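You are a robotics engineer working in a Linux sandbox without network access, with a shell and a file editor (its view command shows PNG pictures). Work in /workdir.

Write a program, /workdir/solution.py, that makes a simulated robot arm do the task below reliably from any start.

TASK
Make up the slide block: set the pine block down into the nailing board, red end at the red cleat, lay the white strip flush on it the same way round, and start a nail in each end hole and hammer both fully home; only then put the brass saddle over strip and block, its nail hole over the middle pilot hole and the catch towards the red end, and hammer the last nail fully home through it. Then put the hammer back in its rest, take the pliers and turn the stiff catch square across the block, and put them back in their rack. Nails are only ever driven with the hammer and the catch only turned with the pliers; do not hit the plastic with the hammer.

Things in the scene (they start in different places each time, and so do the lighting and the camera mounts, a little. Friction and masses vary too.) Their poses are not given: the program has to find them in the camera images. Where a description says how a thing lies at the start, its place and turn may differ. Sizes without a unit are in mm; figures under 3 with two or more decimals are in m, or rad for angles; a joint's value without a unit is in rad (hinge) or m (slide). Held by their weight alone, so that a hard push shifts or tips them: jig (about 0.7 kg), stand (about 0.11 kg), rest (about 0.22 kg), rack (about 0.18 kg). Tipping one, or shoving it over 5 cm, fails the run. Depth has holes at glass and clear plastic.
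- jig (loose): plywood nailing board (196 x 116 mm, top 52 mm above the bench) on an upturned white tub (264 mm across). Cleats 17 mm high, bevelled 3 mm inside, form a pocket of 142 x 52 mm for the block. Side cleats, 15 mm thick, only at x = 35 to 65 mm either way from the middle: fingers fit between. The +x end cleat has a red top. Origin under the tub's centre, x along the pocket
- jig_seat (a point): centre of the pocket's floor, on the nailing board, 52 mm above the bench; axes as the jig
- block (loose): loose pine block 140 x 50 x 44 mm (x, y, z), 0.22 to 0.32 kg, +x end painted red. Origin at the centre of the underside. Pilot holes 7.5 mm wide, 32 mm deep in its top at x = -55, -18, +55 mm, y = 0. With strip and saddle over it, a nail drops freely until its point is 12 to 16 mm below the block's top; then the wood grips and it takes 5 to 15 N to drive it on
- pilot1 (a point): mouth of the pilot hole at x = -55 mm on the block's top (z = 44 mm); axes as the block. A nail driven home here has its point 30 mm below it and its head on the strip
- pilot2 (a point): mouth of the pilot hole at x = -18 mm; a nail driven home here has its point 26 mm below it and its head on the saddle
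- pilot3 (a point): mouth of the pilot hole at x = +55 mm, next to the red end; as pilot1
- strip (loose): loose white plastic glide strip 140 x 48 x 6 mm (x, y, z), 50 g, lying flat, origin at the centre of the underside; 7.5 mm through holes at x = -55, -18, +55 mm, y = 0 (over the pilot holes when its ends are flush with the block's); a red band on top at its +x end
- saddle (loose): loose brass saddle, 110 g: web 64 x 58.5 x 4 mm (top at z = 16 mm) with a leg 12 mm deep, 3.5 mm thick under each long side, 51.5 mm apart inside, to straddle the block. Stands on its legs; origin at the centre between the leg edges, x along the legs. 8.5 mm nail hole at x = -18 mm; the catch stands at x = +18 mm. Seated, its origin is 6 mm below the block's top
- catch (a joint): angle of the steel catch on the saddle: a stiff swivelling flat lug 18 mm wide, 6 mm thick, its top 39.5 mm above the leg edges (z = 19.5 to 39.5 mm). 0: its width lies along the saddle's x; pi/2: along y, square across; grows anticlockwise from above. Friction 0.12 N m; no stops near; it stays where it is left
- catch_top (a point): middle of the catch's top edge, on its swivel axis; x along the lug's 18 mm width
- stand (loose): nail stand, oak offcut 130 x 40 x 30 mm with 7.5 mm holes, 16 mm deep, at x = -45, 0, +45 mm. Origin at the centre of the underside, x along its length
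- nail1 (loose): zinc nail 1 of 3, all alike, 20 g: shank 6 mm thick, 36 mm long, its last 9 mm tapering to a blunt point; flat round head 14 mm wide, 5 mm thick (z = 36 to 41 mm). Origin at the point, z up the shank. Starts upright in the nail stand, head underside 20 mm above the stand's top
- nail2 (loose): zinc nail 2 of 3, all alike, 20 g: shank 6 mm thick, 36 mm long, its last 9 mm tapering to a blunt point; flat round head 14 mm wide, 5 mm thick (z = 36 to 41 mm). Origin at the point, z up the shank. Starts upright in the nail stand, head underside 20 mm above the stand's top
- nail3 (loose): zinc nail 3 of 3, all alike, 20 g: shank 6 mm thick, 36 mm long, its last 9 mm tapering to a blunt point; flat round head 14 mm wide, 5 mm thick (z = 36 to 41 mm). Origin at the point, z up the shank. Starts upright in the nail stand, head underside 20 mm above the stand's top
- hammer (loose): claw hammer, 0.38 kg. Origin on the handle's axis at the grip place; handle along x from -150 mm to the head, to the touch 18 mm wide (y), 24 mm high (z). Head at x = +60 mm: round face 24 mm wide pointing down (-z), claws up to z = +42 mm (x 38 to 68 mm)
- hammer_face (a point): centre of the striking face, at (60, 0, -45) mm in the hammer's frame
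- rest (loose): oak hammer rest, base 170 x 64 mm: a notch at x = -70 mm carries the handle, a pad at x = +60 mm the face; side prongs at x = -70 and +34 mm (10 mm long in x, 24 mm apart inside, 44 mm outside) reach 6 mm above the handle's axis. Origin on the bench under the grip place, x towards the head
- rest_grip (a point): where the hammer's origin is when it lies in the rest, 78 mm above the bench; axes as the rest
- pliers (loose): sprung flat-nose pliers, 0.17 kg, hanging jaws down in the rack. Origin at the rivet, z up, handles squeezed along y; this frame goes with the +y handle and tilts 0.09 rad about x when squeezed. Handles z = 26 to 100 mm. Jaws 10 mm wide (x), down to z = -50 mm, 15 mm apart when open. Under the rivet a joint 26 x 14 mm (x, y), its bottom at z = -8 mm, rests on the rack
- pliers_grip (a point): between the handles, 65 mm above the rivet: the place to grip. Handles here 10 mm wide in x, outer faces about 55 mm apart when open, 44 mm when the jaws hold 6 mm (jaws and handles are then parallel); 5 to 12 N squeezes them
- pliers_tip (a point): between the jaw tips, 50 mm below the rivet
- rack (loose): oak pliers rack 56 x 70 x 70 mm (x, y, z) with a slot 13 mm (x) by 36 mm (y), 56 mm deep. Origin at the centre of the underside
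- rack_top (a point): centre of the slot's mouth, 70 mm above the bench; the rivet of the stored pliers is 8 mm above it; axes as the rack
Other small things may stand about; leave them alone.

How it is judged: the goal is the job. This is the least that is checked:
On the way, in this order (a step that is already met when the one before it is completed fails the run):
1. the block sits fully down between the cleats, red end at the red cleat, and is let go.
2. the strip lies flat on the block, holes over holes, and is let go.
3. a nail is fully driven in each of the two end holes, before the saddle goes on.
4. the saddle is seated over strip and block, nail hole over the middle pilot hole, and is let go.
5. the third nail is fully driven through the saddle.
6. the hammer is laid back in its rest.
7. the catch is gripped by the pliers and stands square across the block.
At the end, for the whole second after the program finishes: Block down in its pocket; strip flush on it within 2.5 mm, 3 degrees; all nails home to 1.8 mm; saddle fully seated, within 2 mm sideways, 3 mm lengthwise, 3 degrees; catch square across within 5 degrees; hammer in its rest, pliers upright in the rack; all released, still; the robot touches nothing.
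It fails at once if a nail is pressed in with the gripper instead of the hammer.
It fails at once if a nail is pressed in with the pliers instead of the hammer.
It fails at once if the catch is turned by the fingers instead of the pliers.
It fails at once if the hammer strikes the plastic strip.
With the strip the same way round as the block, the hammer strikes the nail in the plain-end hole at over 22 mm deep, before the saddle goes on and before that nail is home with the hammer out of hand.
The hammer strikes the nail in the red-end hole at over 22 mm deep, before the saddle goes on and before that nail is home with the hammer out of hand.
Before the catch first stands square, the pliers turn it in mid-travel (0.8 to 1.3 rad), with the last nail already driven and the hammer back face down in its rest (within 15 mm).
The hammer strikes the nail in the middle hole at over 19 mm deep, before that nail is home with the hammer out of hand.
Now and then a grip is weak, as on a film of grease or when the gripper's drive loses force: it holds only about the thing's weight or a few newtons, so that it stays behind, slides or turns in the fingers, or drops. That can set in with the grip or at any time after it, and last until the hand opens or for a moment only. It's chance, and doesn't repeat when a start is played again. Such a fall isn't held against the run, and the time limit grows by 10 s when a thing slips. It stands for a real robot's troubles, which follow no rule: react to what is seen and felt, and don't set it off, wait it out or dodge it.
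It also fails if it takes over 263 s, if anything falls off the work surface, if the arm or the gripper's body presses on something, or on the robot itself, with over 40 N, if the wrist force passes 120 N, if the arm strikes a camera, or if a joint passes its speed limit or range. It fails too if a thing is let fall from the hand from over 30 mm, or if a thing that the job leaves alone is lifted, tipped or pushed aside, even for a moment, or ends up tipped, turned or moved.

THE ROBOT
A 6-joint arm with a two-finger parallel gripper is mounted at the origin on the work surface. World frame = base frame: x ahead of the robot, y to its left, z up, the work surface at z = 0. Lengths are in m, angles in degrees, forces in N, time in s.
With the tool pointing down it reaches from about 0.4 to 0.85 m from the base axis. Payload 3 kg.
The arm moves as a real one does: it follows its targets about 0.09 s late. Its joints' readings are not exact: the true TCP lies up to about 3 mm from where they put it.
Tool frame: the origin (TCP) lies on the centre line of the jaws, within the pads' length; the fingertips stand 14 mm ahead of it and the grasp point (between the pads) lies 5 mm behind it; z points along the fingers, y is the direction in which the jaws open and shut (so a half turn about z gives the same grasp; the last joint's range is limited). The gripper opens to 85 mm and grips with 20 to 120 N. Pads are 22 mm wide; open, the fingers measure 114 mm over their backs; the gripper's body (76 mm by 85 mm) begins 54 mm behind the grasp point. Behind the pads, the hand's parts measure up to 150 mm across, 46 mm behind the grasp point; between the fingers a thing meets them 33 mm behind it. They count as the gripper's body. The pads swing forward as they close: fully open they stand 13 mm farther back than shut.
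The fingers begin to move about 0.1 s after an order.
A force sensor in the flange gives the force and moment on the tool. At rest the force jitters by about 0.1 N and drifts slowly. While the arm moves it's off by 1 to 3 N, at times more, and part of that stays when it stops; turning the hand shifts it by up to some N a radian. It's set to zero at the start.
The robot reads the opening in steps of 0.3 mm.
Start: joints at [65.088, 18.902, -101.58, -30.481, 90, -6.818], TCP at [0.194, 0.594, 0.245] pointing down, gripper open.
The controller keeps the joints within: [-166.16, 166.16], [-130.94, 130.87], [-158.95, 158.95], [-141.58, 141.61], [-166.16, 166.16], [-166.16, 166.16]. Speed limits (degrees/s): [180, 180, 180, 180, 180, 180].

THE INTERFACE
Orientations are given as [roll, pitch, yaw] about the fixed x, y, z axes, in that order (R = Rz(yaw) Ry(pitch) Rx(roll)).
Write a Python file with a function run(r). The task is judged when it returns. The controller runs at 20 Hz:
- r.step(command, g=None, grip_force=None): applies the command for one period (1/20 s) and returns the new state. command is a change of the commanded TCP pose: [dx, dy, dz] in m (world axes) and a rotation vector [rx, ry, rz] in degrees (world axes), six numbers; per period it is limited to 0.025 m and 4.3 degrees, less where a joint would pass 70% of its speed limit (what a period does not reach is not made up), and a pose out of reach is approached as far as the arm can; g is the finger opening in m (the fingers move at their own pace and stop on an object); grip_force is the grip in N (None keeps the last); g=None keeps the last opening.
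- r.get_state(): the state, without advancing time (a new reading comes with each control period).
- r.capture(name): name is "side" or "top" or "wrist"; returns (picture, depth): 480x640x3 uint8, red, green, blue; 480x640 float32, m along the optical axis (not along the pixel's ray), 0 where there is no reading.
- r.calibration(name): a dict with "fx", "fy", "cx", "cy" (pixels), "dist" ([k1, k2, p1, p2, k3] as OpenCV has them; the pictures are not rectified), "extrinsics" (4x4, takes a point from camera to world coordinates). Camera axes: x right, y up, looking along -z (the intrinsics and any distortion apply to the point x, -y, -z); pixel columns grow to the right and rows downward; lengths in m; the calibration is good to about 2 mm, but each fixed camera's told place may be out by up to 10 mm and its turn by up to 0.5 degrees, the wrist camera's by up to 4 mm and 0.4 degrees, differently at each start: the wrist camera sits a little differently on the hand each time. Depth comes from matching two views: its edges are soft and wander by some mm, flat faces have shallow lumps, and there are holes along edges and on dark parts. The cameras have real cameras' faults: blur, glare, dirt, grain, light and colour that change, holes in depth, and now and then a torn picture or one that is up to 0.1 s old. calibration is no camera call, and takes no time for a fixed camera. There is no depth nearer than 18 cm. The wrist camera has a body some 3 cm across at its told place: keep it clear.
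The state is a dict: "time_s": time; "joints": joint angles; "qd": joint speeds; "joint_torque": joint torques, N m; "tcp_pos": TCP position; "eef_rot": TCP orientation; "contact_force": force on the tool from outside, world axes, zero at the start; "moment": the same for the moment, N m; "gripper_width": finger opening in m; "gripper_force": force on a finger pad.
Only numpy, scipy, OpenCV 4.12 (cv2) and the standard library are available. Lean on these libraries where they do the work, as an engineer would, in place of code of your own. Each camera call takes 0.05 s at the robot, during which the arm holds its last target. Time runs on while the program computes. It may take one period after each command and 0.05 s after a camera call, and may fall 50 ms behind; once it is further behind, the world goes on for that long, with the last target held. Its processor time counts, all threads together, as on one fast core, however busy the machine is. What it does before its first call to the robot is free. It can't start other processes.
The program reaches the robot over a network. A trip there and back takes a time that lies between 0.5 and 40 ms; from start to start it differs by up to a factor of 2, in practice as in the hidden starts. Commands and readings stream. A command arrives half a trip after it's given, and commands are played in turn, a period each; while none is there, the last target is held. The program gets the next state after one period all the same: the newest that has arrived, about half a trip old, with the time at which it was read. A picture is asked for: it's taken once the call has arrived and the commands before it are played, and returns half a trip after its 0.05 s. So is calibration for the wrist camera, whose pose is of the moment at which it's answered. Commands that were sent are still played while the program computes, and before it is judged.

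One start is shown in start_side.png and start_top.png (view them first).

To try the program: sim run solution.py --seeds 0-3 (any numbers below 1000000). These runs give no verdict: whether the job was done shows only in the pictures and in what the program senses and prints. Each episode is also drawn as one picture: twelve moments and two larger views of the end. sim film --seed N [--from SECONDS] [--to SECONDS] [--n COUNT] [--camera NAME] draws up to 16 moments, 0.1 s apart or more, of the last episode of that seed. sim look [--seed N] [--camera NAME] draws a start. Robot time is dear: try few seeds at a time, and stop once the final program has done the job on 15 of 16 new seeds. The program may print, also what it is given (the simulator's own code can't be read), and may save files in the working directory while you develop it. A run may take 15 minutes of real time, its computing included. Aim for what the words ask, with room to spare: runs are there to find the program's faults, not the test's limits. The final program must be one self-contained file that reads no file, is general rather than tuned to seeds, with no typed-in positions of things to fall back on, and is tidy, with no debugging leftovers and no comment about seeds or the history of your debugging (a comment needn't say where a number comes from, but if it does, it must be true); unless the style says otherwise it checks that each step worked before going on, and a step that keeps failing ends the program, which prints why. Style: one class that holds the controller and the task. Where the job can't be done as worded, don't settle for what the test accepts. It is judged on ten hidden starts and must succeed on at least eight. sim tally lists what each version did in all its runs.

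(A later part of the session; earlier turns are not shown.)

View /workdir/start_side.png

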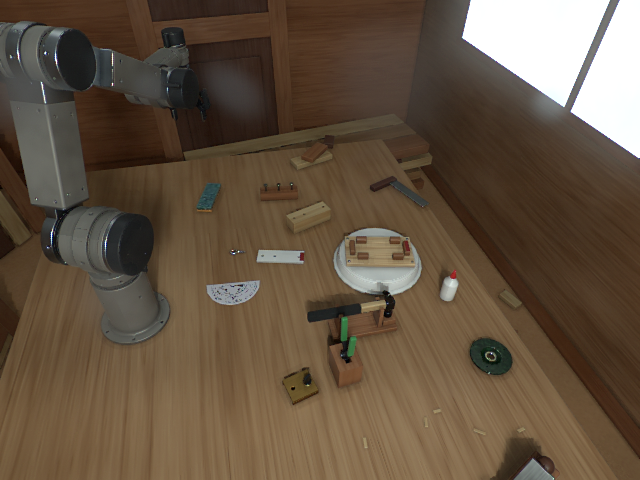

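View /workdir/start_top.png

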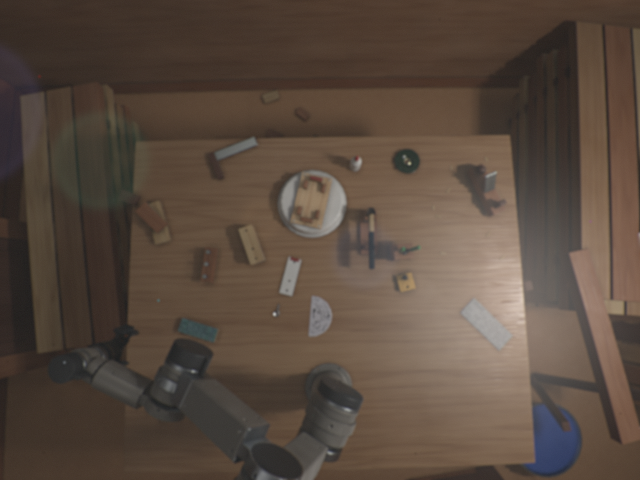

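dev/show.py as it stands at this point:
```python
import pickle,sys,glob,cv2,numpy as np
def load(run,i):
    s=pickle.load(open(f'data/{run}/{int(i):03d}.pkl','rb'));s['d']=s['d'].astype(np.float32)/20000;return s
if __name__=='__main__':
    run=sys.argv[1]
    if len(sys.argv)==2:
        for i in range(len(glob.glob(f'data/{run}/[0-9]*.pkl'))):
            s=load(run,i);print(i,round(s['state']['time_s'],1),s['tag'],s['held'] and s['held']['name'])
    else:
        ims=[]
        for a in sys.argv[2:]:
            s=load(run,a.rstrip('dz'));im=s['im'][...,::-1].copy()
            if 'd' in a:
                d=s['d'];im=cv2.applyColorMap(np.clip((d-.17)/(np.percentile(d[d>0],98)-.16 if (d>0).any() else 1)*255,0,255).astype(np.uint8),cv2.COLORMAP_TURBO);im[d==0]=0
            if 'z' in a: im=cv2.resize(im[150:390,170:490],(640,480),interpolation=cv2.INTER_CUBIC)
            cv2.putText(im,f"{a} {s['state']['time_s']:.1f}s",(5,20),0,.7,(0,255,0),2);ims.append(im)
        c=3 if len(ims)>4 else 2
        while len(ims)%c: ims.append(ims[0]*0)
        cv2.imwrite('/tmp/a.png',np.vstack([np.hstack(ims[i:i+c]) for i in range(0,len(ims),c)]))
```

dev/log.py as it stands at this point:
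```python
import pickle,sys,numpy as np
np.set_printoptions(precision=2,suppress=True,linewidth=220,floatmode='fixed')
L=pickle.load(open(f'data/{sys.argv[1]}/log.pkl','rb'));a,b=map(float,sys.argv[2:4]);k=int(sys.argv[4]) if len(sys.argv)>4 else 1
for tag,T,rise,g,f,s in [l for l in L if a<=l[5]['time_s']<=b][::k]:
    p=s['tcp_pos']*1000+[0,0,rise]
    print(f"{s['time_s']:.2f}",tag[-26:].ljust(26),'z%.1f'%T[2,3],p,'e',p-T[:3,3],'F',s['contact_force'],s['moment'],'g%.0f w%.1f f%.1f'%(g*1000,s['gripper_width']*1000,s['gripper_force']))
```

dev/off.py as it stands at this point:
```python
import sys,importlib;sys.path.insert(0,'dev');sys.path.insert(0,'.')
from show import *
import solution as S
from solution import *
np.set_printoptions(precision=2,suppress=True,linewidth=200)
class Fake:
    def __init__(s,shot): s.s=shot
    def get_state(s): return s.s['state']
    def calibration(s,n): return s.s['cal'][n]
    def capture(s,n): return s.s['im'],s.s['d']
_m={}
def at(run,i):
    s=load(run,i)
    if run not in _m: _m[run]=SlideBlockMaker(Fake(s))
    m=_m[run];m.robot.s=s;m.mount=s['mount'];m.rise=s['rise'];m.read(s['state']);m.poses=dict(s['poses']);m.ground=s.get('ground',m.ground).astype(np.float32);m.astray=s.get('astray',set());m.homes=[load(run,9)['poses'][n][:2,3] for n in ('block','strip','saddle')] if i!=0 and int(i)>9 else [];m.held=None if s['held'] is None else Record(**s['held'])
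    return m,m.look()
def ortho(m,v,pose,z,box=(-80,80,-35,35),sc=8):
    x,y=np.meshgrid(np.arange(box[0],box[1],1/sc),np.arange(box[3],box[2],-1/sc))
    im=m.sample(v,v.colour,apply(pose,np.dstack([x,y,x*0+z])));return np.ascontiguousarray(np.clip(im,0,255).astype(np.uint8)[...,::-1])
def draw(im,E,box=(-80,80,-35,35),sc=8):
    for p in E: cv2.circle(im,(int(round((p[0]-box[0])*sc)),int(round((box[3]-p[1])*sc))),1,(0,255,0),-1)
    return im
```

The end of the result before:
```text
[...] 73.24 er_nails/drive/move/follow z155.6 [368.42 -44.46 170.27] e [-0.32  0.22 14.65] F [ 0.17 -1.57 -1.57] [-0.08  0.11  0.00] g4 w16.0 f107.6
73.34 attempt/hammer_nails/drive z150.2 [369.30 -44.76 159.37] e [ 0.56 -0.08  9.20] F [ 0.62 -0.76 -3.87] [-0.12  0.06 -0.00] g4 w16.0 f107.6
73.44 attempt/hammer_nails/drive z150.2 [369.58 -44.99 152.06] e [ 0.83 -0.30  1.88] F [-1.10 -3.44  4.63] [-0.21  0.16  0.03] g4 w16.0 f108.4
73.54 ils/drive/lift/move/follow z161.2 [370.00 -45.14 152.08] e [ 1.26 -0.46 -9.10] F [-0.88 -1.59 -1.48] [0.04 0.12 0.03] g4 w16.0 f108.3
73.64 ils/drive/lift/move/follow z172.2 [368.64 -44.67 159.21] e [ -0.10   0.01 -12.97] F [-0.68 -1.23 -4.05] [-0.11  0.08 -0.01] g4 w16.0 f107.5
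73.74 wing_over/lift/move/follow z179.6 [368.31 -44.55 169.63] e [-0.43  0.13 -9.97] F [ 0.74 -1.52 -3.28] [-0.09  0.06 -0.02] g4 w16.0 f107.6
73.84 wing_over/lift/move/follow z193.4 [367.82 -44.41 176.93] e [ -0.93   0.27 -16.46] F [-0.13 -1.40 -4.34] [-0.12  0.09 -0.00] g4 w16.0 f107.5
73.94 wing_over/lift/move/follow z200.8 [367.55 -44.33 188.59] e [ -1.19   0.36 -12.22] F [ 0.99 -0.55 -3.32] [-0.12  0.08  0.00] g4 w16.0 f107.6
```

```bash
cd /workdir && python3 dev/show.py s116 51 55 58 89
```

View /tmp/a.png

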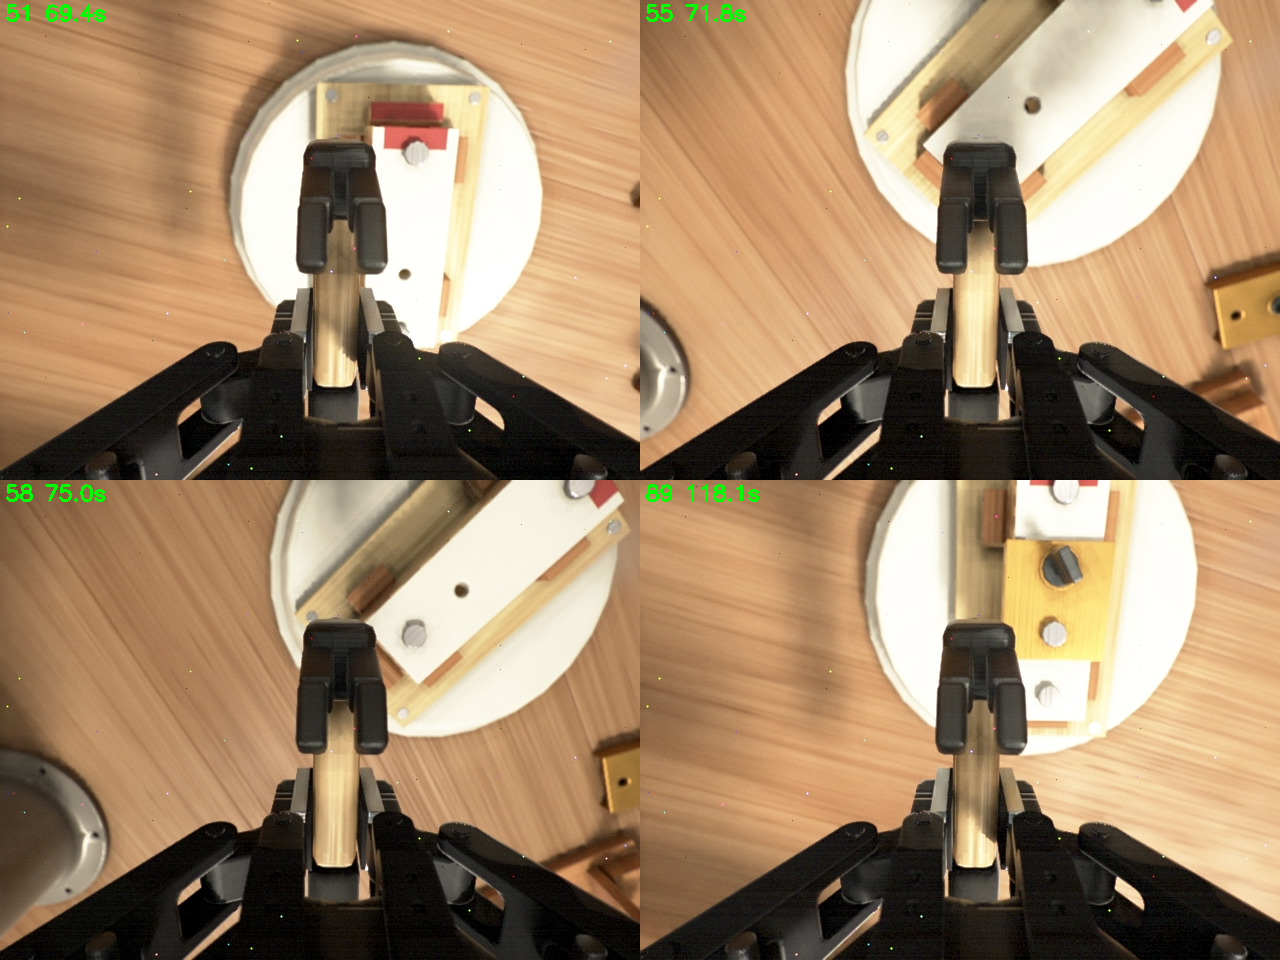

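```bash
cd /workdir && md5sum solution.py && sim run solution.py --seeds 130-133 > data/final3.txt; grep -v ": done$" data/final3.txt
```

```text
2882c4949fb3f2708947379c0db31a39  solution.py
seed 130: ran (140.92 s, 0.5 s of it while the program computed)
  peaks (forces smoothed over 0.04 s; joint_speed as a share of its limit): {'wrist_N': 29.69, 'joint_speed': 0.45}
  printed:
     25.6 s: the block lies flat, 0.5 mm from its place
     33.2 s: the strip lies flat, 0.7 mm from its place
     40.1 s: nail 1 has slid down in the fingers
     43.9 s: nail 1 stands 8.8 mm proud
     54.7 s: nail 2 stands 8.7 mm proud
     64.7 s: nail 1 stands 0.0 mm proud
     69.6 s: nail 2 stands 0.0 mm proud
     87.3 s: the saddle lies flat, 0.5 mm from its place
     98.3 s: nail 3 stands 4.7 mm proud
    102.5 s: hammering the middle nail: the hammer has turned in the fingers
    113.1 s: nail 3 stands 0.3 mm proud
    120.7 s: the catch stands at 22.9 degrees
    132.5 s: the catch stands at 91.2 degrees
    139.5 s: the slide block is made up
seed 131: ran (157.84 s, 0.88 s of it while the program computed)
  peaks (forces smoothed over 0.04 s; joint_speed as a share of its limit): {'wrist_N': 33.18, 'joint_speed': 0.45}
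  printed:
     27.2 s: the block lies flat, 0.6 mm from its place
     36.2 s: the strip lies flat, 0.5 mm from its place
     47.3 s: nail 1 stands 8.6 mm proud
     58.4 s: nail 2 stands 9.4 mm proud
     68.5 s: nail 1 stands 0.0 mm proud
     73.4 s: nail 2 stands 0.1 mm proud
     84.9 s: seating the saddle: the fingers have lost the saddle
     91.0 s: found the saddle, tilted 0 degrees
    103.5 s: the saddle lies flat, 0.6 mm from its place
    114.8 s: nail 3 stands 4.3 mm proud
    123.8 s: nail 3 stands 0.2 mm proud
    131.3 s: the catch stands at 15.0 degrees
    143.5 s: the catch stands at 93.1 degrees
    149.3 s: the catch stands at 88.0 degrees
    156.5 s: the slide block is made up
seed 132: ran (134.37 s, 0.48 s of it while the program computed)
  peaks (forces smoothed over 0.04 s; joint_speed as a share of its limit): {'wrist_N': 26.34, 'joint_speed': 0.45}
  printed:
     25.9 s: the block lies flat, 0.5 mm from its place
     33.2 s: the strip lies flat, 0.2 mm from its place
     43.8 s: nail 1 stands 8.0 mm proud
     54.5 s: nail 2 stands 8.1 mm proud
     64.0 s: nail 1 stands 0.0 mm proud
     68.9 s: nail 2 stands 0.2 mm proud
     86.6 s: the saddle lies flat, 0.9 mm from its place
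     97.1 s: nail 3 stands 3.7 mm proud
    105.1 s: nail 3 stands 0.1 mm proud
    112.0 s: the catch stands at 21.5 degrees
    125.8 s: the catch stands at 91.6 degrees
    133.0 s: the slide block is made up
seed 133: ran (148.36 s, 0.26 s of it while the program computed)
  peaks (forces smoothed over 0.04 s; joint_speed as a share of its limit): {'wrist_N': 31.88, 'joint_speed': 0.44}
  printed:
     26.1 s: the block lies flat, 0.4 mm from its place
     35.3 s: the strip lies flat, 0.8 mm from its place
     45.8 s: nail 1 stands 8.9 mm proud
     55.9 s: nail 2 stands 8.7 mm proud
     65.8 s: nail 1 stands 0.0 mm proud
     70.9 s: nail 2 stands 0.3 mm proud
     88.9 s: the saddle lies flat, 0.3 mm from its place
     99.6 s: nail 3 stands 4.8 mm proud
    103.8 s: hammering the middle nail: the hammer has turned in the fingers
    114.1 s: nail 3 stands 0.3 mm proud
    121.4 s: the catch stands at 19.0 degrees
    133.3 s: the catch stands at 93.2 degrees
    140.1 s: the catch stands at 91.3 degrees
    146.9 s: the slide block is made up
seed 130 drawn, picture: /workdir/pics/film_62_130.png
seed 131 drawn, picture: /workdir/pics/film_62_131.png
seed 132 drawn, picture: /workdir/pics/film_62_132.png
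seed 133 drawn, picture: /workdir/pics/film_62_133.png
4 run
```

```bash
cd /workdir && python3 dev/show.py s116 | sed -n 74,86p; python3 dev/log.py s116 105.6 108.2 2 | cut -c1-150; sim film --seed 131 --from 82.5 --to 86 --n 12 --camera side;  sim film --seed 130 --from 36.5 --to 42.5 --n 16 --camera wrist; sim tally | tail -5
```

```text
73 98.2 <genexpr>/attempt/start_nail/insert_nail/insert/check_grip/look nail 3
74 102.5 <genexpr>/attempt/start_nail/nail_stands/look_at/look_from/look None
75 102.6 <genexpr>/attempt/start_nail/nail_stands/look_at/look_from/look None
76 104.4 <genexpr>/attempt/hammer_nails/take_hammer/rest_hammer/hammer_rests/look_at/look_from/look None
77 104.5 <genexpr>/attempt/hammer_nails/take_hammer/rest_hammer/hammer_rests/look_at/look_from/look None
78 106.8 <genexpr>/attempt/hammer_nails/take_hammer/check_grip/look hammer
79 107.3 <genexpr>/attempt/hammer_nails/take_hammer/check_grip/look hammer
80 110.0 <genexpr>/attempt/hammer_nails/take_hammer/rest_hammer/hammer_rests/look_at/look_from/look None
81 110.0 <genexpr>/attempt/hammer_nails/take_hammer/rest_hammer/hammer_rests/look_at/look_from/look None
82 112.3 <genexpr>/attempt/hammer_nails/take_hammer/check_grip/look hammer
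83 112.8 <genexpr>/attempt/hammer_nails/take_hammer/check_grip/look hammer
84 114.7 <genexpr>/attempt/hammer_nails/drive/check_grip/look hammer
85 115.1 <genexpr>/attempt/hammer_nails/drive/check_grip/look hammer
105.60 s/take_hammer/grasp/settle z82.0 [ 440.68 -320.08   84.59] e [ 0.15 -2.72  2.59] F [-3.12 -5.04 -0.59] [ 0.08 -0.07  0.03] g31 w31.1 f0.0
105.70 s/take_hammer/grasp/settle z82.0 [ 440.53 -319.29   82.89] e [-0.01 -1.93  0.89] F [-3.17 -4.91 -0.14] [ 0.07 -0.07  0.02] g31 w31.1 f0.0
105.80 s/take_hammer/grasp/settle z82.0 [ 440.62 -318.42   82.57] e [ 0.08 -1.06  0.56] F [-3.16 -4.29  0.09] [ 0.09 -0.05  0.02] g31 w31.1 f0.0
105.90 s/take_hammer/grasp/settle z82.0 [ 440.63 -317.89   82.38] e [ 0.10 -0.54  0.37] F [-3.18 -4.16  0.12] [ 0.10 -0.06  0.02] g31 w31.1 f0.0
106.00 s/take_hammer/grasp/settle z82.0 [ 440.61 -317.58   82.23] e [ 0.07 -0.22  0.23] F [-3.42 -4.07  0.33] [ 0.10 -0.06  0.02] g31 w31.1 f0.0
106.10 ils/take_hammer/grasp/feel z81.0 [ 440.59 -317.42   82.14] e [ 0.05 -0.06  1.14] F [-3.32 -4.40  0.05] [ 0.08 -0.05  0.04] g31 w31.1 f0.0
106.20 ils/take_hammer/grasp/feel z79.0 [ 440.69 -317.49   81.48] e [ 0.16 -0.13  2.47] F [-3.08 -4.78  0.60] [ 0.09 -0.07  0.01] g31 w31.1 f0.0
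106.30 ils/take_hammer/grasp/feel z78.0 [ 440.81 -317.60   79.61] e [ 0.27 -0.24  1.61] F [-3.21 -4.58  0.27] [ 0.08 -0.06  0.02] g31 w31.1 f0.0
106.40 ils/take_hammer/grasp/feel z78.0 [ 440.41 -317.27   77.99] e [-0.12  0.09 -0.02] F [-2.87 -3.71  0.06] [ 0.06 -0.06  0.01] g31 w31.1 f0.0
106.50 /take_hammer/grasp/fingers z78.0 [ 440.39 -317.21   77.84] e [-0.14  0.15 -0.16] F [-2.31 -3.73  0.25] [ 0.06 -0.05 -0.00] g4 w31.1 f0.0
106.60 /take_hammer/grasp/fingers z78.0 [ 440.40 -317.21   77.84] e [-0.14  0.15 -0.17] F [-2.92 -3.75 -0.11] [ 0.05 -0.05  0.02] g4 w22.5 f0.0
106.70 /take_hammer/grasp/fingers z78.0 [ 440.57 -317.44   78.18] e [ 0.04 -0.08  0.17] F [-5.57 -4.57  5.87] [-0.14  0.55 -0.03] g4 w16.2 f107.2
106.88 ke_hammer/lift/move/follow z81.1 [ 440.60 -317.41   78.15] e [ 0.06 -0.05 -2.96] F [-2.43 -5.71  3.64] [-0.33 -0.06 -0.09] g4 w16.2 f107.4
106.98 ke_hammer/lift/move/follow z86.9 [ 440.13 -316.95   80.15] e [-0.40  0.41 -6.74] F [-2.69 -3.92 -3.41] [ 0.04 -0.03  0.01] g4 w16.0 f107.4
107.08 ke_hammer/lift/move/follow z90.0 [ 440.06 -316.90   85.19] e [-0.47  0.46 -4.81] F [-3.06 -4.34 -4.43] [0.08 0.11 0.03] g4 w16.0 f107.4
107.18 t/hammer_nails/take_hammer z90.0 [ 440.58 -317.41   89.60] e [ 0.04 -0.05 -0.40] F [-3.18 -4.00 -3.44] [0.07 0.03 0.03] g4 w16.0 f107.4
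107.38 side/return_hammer/fingers z90.0 [ 440.70 -317.47   90.48] e [ 0.17 -0.11  0.47] F [-2.85 -3.94 -4.05] [0.08 0.09 0.01] g19 w16.0 f107.4
107.47 side/return_hammer/fingers z90.0 [ 440.68 -317.46   90.50] e [ 0.15 -0.10  0.50] F [-3.34 -3.79 -3.75] [0.07 0.11 0.02] g19 w17.4 f33.7
107.58 side/return_hammer/fingers z90.0 [ 441.05 -317.81   90.88] e [ 0.52 -0.45  0.87] F [-2.76 -4.19  0.01] [ 0.07 -0.06  0.02] g19 w19.1 f0.0
107.67 /return_hammer/move/follow z87.7 [ 441.16 -317.93   91.00] e [ 0.66 -0.53  3.34] F [-2.92 -3.96  1.15] [ 0.12 -0.04  0.02] g19 w19.1 f0.2
107.78 /return_hammer/move/follow z82.8 [ 441.43 -318.21   89.27] e [ 0.99 -0.70  6.44] F [-3.15 -4.35  1.18] [ 0.17 -0.06  0.03] g19 w19.1 f0.3
107.88 /return_hammer/move/follow z78.8 [ 440.67 -317.83   84.00] e [ 0.28 -0.25  5.17] F [-3.25 -3.38  0.43] [ 0.05 -0.04  0.02] g19 w19.1 f0.0
107.97 urn_hammer/release/fingers z78.2 [ 440.20 -317.65   79.39] e [-0.18 -0.06  1.21] F [-2.74 -3.65  0.22] [ 0.07 -0.04  0.02] g31 w19.1 f0.0
108.08 urn_hammer/release/fingers z78.2 [ 440.06 -317.54   77.81] e [-0.31  0.05 -0.36] F [-3.31 -3.85  0.64] [ 0.06 -0.04  0.02] g31 w20.5 f0.0
108.17 urn_hammer/release/fingers z78.2 [ 440.12 -317.56   77.82] e [-0.25  0.04 -0.35] F [-3.52 -3.85  0.70] [ 0.05 -0.05  0.01] g31 w30.8 f0.0
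picture: /workdir/pics/part_7_131.png
picture: /workdir/pics/part_8_130.png
version 15, dev/rec.py: 1 runs, on seeds 106; peak wrist force 1 N, highest fall 0 mm, largest shift of a thing to be left alone 0 mm
version 16, dev/rec.py: 3 runs, on seeds 25,33,106; peak wrist force 28 N, highest fall 0 mm, largest shift of a thing to be left alone 0 mm
version 17, solution.py: 8 runs, on seeds 110-117; peak wrist force 37 N, highest fall 4 mm, largest shift of a thing to be left alone 0 mm
version 18, dev/rec.py: 1 runs, on seeds 116; peak wrist force 32 N, highest fall 4 mm, largest shift of a thing to be left alone 0 mm
version 19, solution.py as it stands: 4 runs, on seeds 130-133; peak wrist force 33 N, highest fall 4 mm, largest shift of a thing to be left alone 0 mm
```

View /workdir/pics/part_7_131.png

View /workdir/pics/part_8_130.png

```bash
cd /workdir && cat > dev/hm.py <<'EOF'
import sys;sys.path.insert(0,'dev')
from off import *
ims=[]
for i in sys.argv[2:]:
    s=load(sys.argv[1],i);m,v=at(sys.argv[1],i);held=m.held;along=np.arange(60,36,-.2)
    line = apply(v.hand @ held.pose, grid(along, (-1, 0, 1), (11,))).reshape(3, -1, 3)
    steps = np.gradient(np.log(m.sample(v, v.colour, line)[..., 0].mean(0) + 10))
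    print(i,s['state']['time_s'],held.neck,along[np.argmax(np.where(abs(along - 45) < 4.5, steps, 0))].round(1),steps[abs(along-45)<4].round(2))
    im=cv2.resize(s['im'][130:330,270:410,::-1],None,fx=2.4,fy=2.4,interpolation=cv2.INTER_CUBIC);cv2.putText(im,i,(5,20),0,.7,(0,255,0),2);ims.append(im)
cv2.imwrite('/tmp/a.png',np.hstack(ims))
EOF
python3 dev/hm.py s116 78 79 82 83 84
```

View /tmp/a.png

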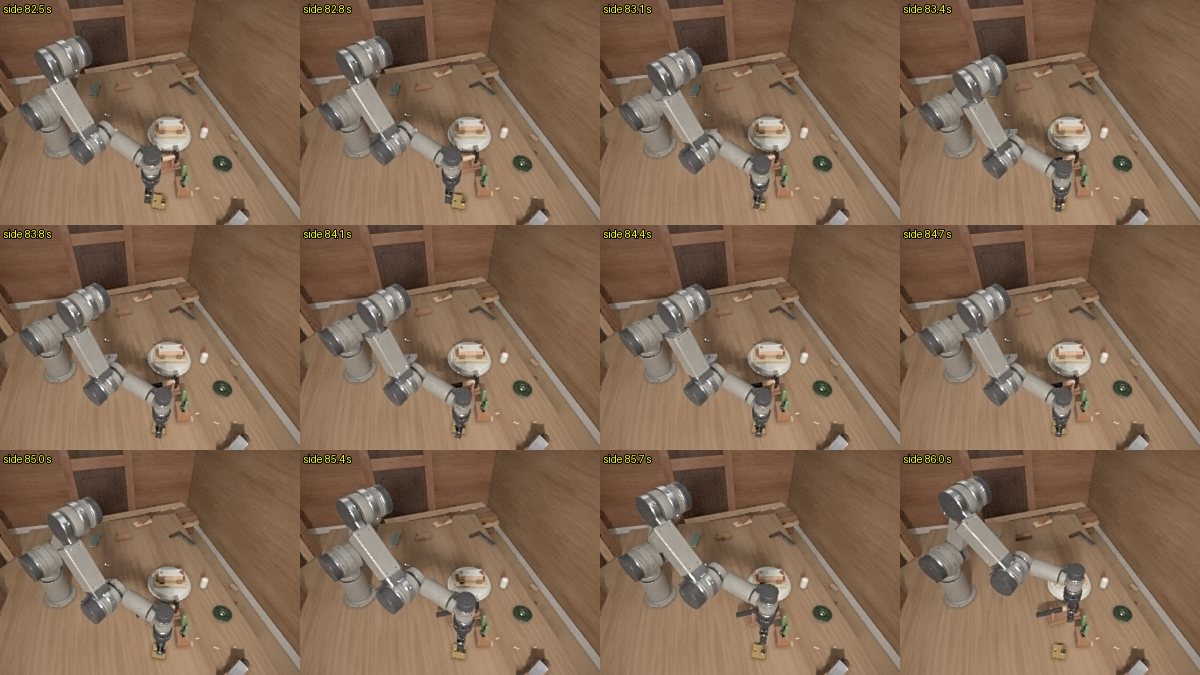

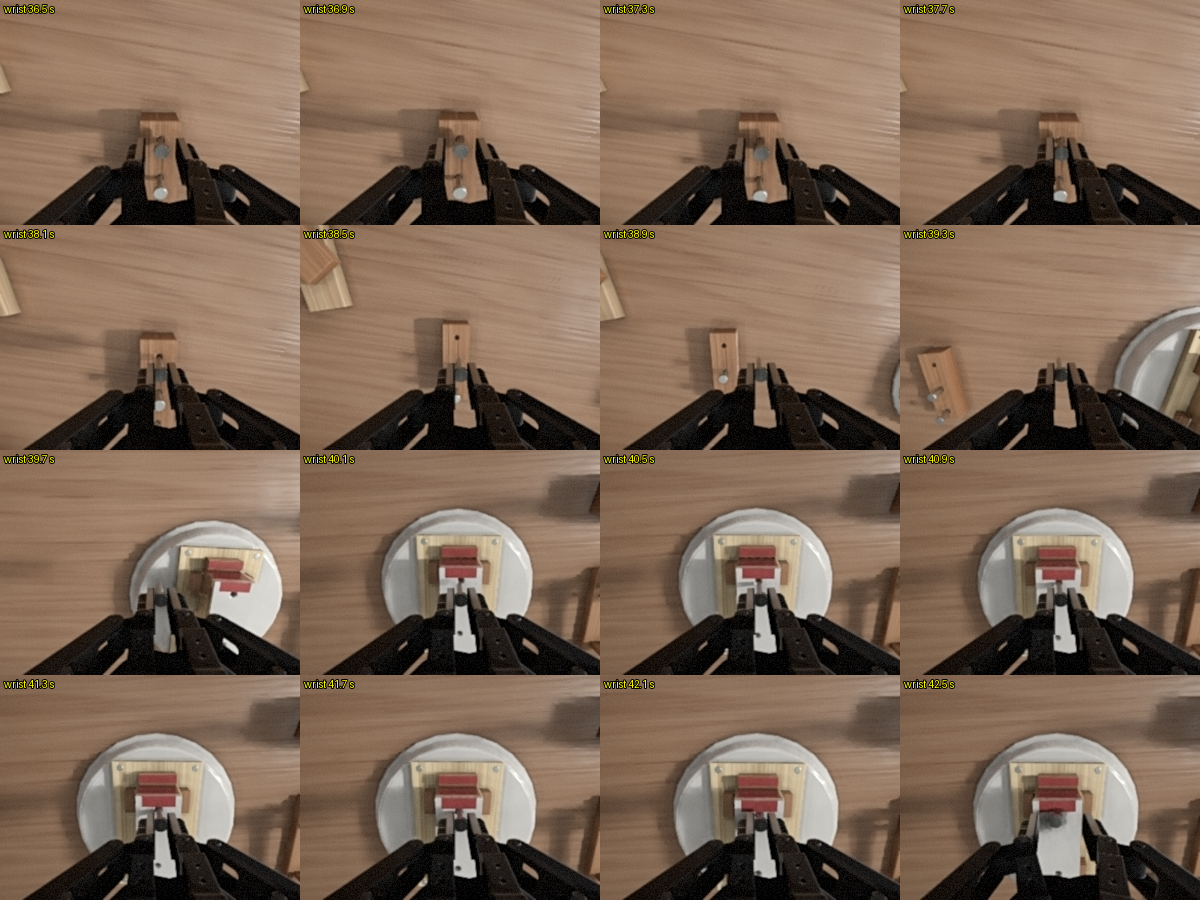

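```text
Traceback (most recent call last):
  File "/workdir/dev/hm.py", line 5, in <module>
    s=load(sys.argv[1],i);m,v=at(sys.argv[1],i);held=m.held;along=np.arange(60,36,-.2)
                              ~~^^^^^^^^^^^^^^^
  File "/workdir/dev/off.py", line 15, in at
    m=_m[run];m.robot.s=s;m.mount=s['mount'];m.rise=s['rise'];m.read(s['state']);m.poses=dict(s['poses']);m.ground=s.get('ground',m.ground).astype(np.float32);m.astray=s.get('astray',set());m.homes=[load(run,9)['poses'][n][:2,3] for n in ('block','strip','saddle')] if i!=0 and int(i)>9 else [];m.held=None if s['held'] is None else Record(**s['held'])
                                                                                                                                                                                                       ~~~~~~~~~~~~~~~~~~~~^^^
KeyError: 'block'
```

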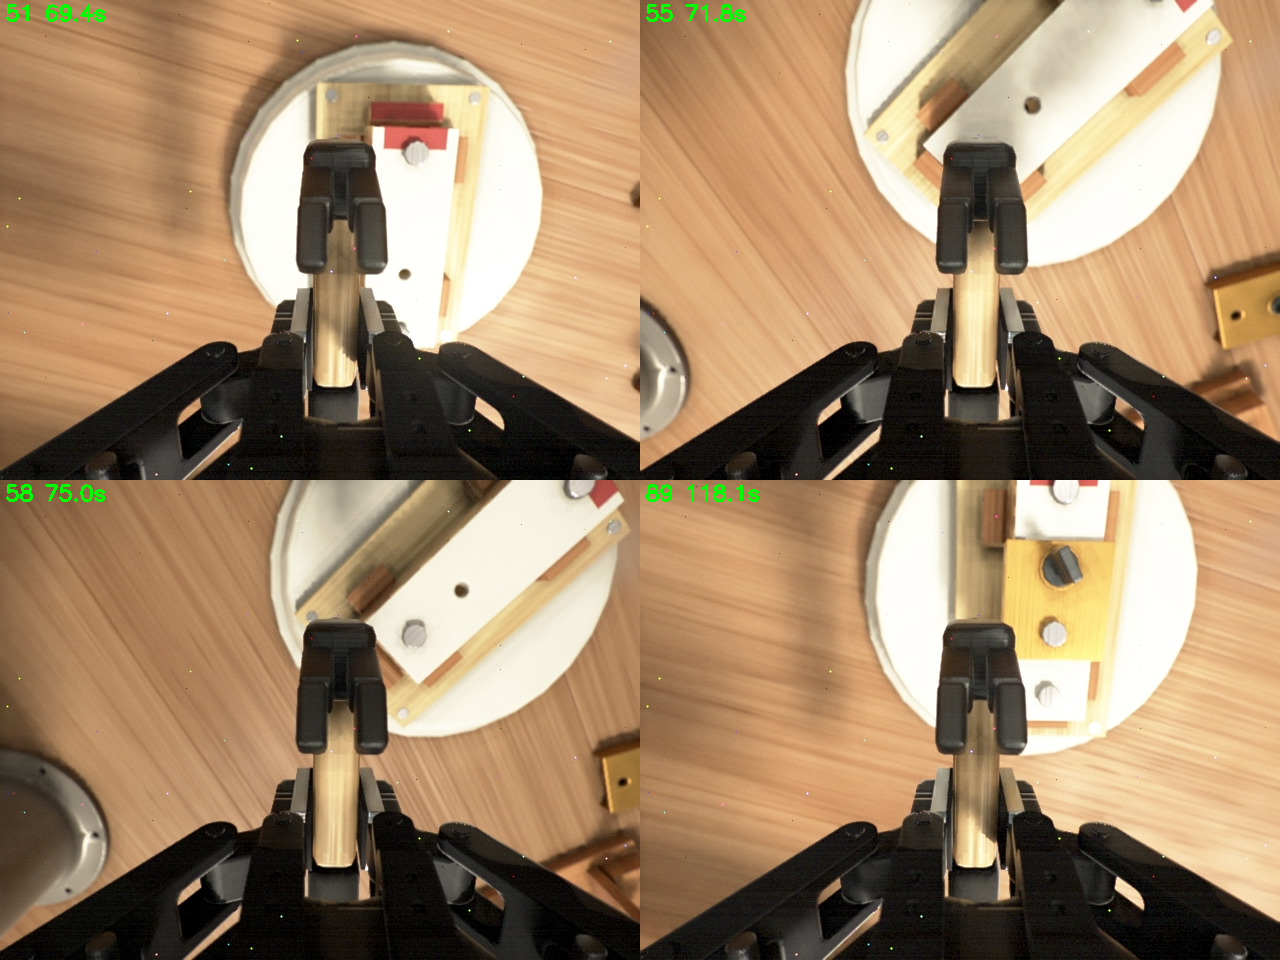

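```bash
cd /workdir && sed -i "s/load(run,9)/load(run,22)/; s/int(i)>9/int(i)>22/" dev/off.py && python3 dev/hm.py s116 78 79 82 83 84; grep -h "hammer has turned" data/all.txt data/final*.txt | cut -c1-90
```

View /tmp/a.png

```text
78 106.7833 None 46.6 [ 0.02  0.   -0.01 -0.03 -0.05 -0.06 -0.05 -0.03  0.01  0.07  0.11  0.17  0.19  0.16  0.11  0.07  0.04  0.01  0.   -0.   -0.   -0.   -0.01 -0.01 -0.01 -0.01 -0.01 -0.01 -0.01 -0.   -0.   -0.   -0.
 -0.   -0.   -0.   -0.   -0.   -0.   -0.  ]
79 107.325 46.59999999999981 47.8 [-0.1  -0.08 -0.04  0.03  0.11  0.16  0.2   0.19  0.15  0.09  0.06  0.03  0.01  0.01  0.    0.   -0.   -0.   -0.   -0.   -0.   -0.01 -0.01 -0.01 -0.01 -0.01 -0.   -0.   -0.   -0.   -0.   -0.    0.
  0.   -0.   -0.   -0.   -0.   -0.   -0.  ]
82 112.3 None 46.8 [ 0.02  0.   -0.02 -0.04 -0.07 -0.07 -0.05 -0.02  0.04  0.11  0.18  0.21  0.19  0.15  0.09  0.06  0.03  0.01 -0.   -0.01 -0.01 -0.01 -0.01 -0.01 -0.02 -0.02 -0.02 -0.01 -0.01 -0.01 -0.01 -0.01 -0.01
 -0.01 -0.01 -0.01 -0.   -0.   -0.   -0.  ]
83 112.8333 46.79999999999981 46.8 [ 0.03  0.01 -0.01 -0.04 -0.06 -0.06 -0.04 -0.01  0.04  0.11  0.17  0.21  0.19  0.14  0.08  0.04  0.02  0.   -0.   -0.01 -0.01 -0.01 -0.01 -0.01 -0.02 -0.02 -0.02 -0.01 -0.01 -0.01 -0.01 -0.01 -0.01
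 -0.01 -0.01 -0.   -0.   -0.   -0.   -0.  ]
84 114.725 46.79999999999981 46.6 [ 0.03  0.01 -0.01 -0.04 -0.08 -0.08 -0.07 -0.04  0.02  0.08  0.16  0.22  0.23  0.18  0.11  0.06  0.02  0.01  0.    0.    0.    0.    0.    0.    0.   -0.   -0.   -0.   -0.    0.    0.    0.    0.
 -0.   -0.   -0.   -0.   -0.   -0.   -0.  ]
    100.3 s: hammering the middle nail: the hammer has turned in the fingers
     59.3 s: hammering the end nails: the hammer has turned in the fingers
    110.4 s: hammering the middle nail: the hammer has turned in the fingers
    103.3 s: hammering the middle nail: the hammer has turned in the fingers
    139.1 s: hammering the middle nail: the hammer has turned in the fingers
     54.5 s: hammering the end nails: the hammer has turned in the fingers
     72.5 s: hammering the end nails: the hammer has turned in the fingers
     72.3 s: hammering the end nails: the hammer has turned in the fingers
     63.1 s: hammering the end nails: the hammer has turned in the fingers
     65.1 s: hammering the end nails: the hammer has turned in the fingers
     70.4 s: hammering the end nails: the hammer has turned in the fingers
     66.9 s: hammering the end nails: the hammer has turned in the fingers
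     63.0 s: hammering the end nails: the hammer has turned in the fingers
     61.3 s: hammering the end nails: the hammer has turned in the fingers
     74.2 s: hammering the end nails: the hammer has turned in the fingers
     81.7 s: hammering the end nails: the hammer has turned in the fingers
     64.9 s: hammering the end nails: the hammer has turned in the fingers
     80.0 s: hammering the end nails: the hammer has turned in the fingers
    107.2 s: hammering the middle nail: the hammer has turned in the fingers
    106.8 s: hammering the middle nail: the hammer has turned in the fingers
    103.1 s: hammering the middle nail: the hammer has turned in the fingers
    102.5 s: hammering the middle nail: the hammer has turned in the fingers
    103.8 s: hammering the middle nail: the hammer has turned in the fingers
```

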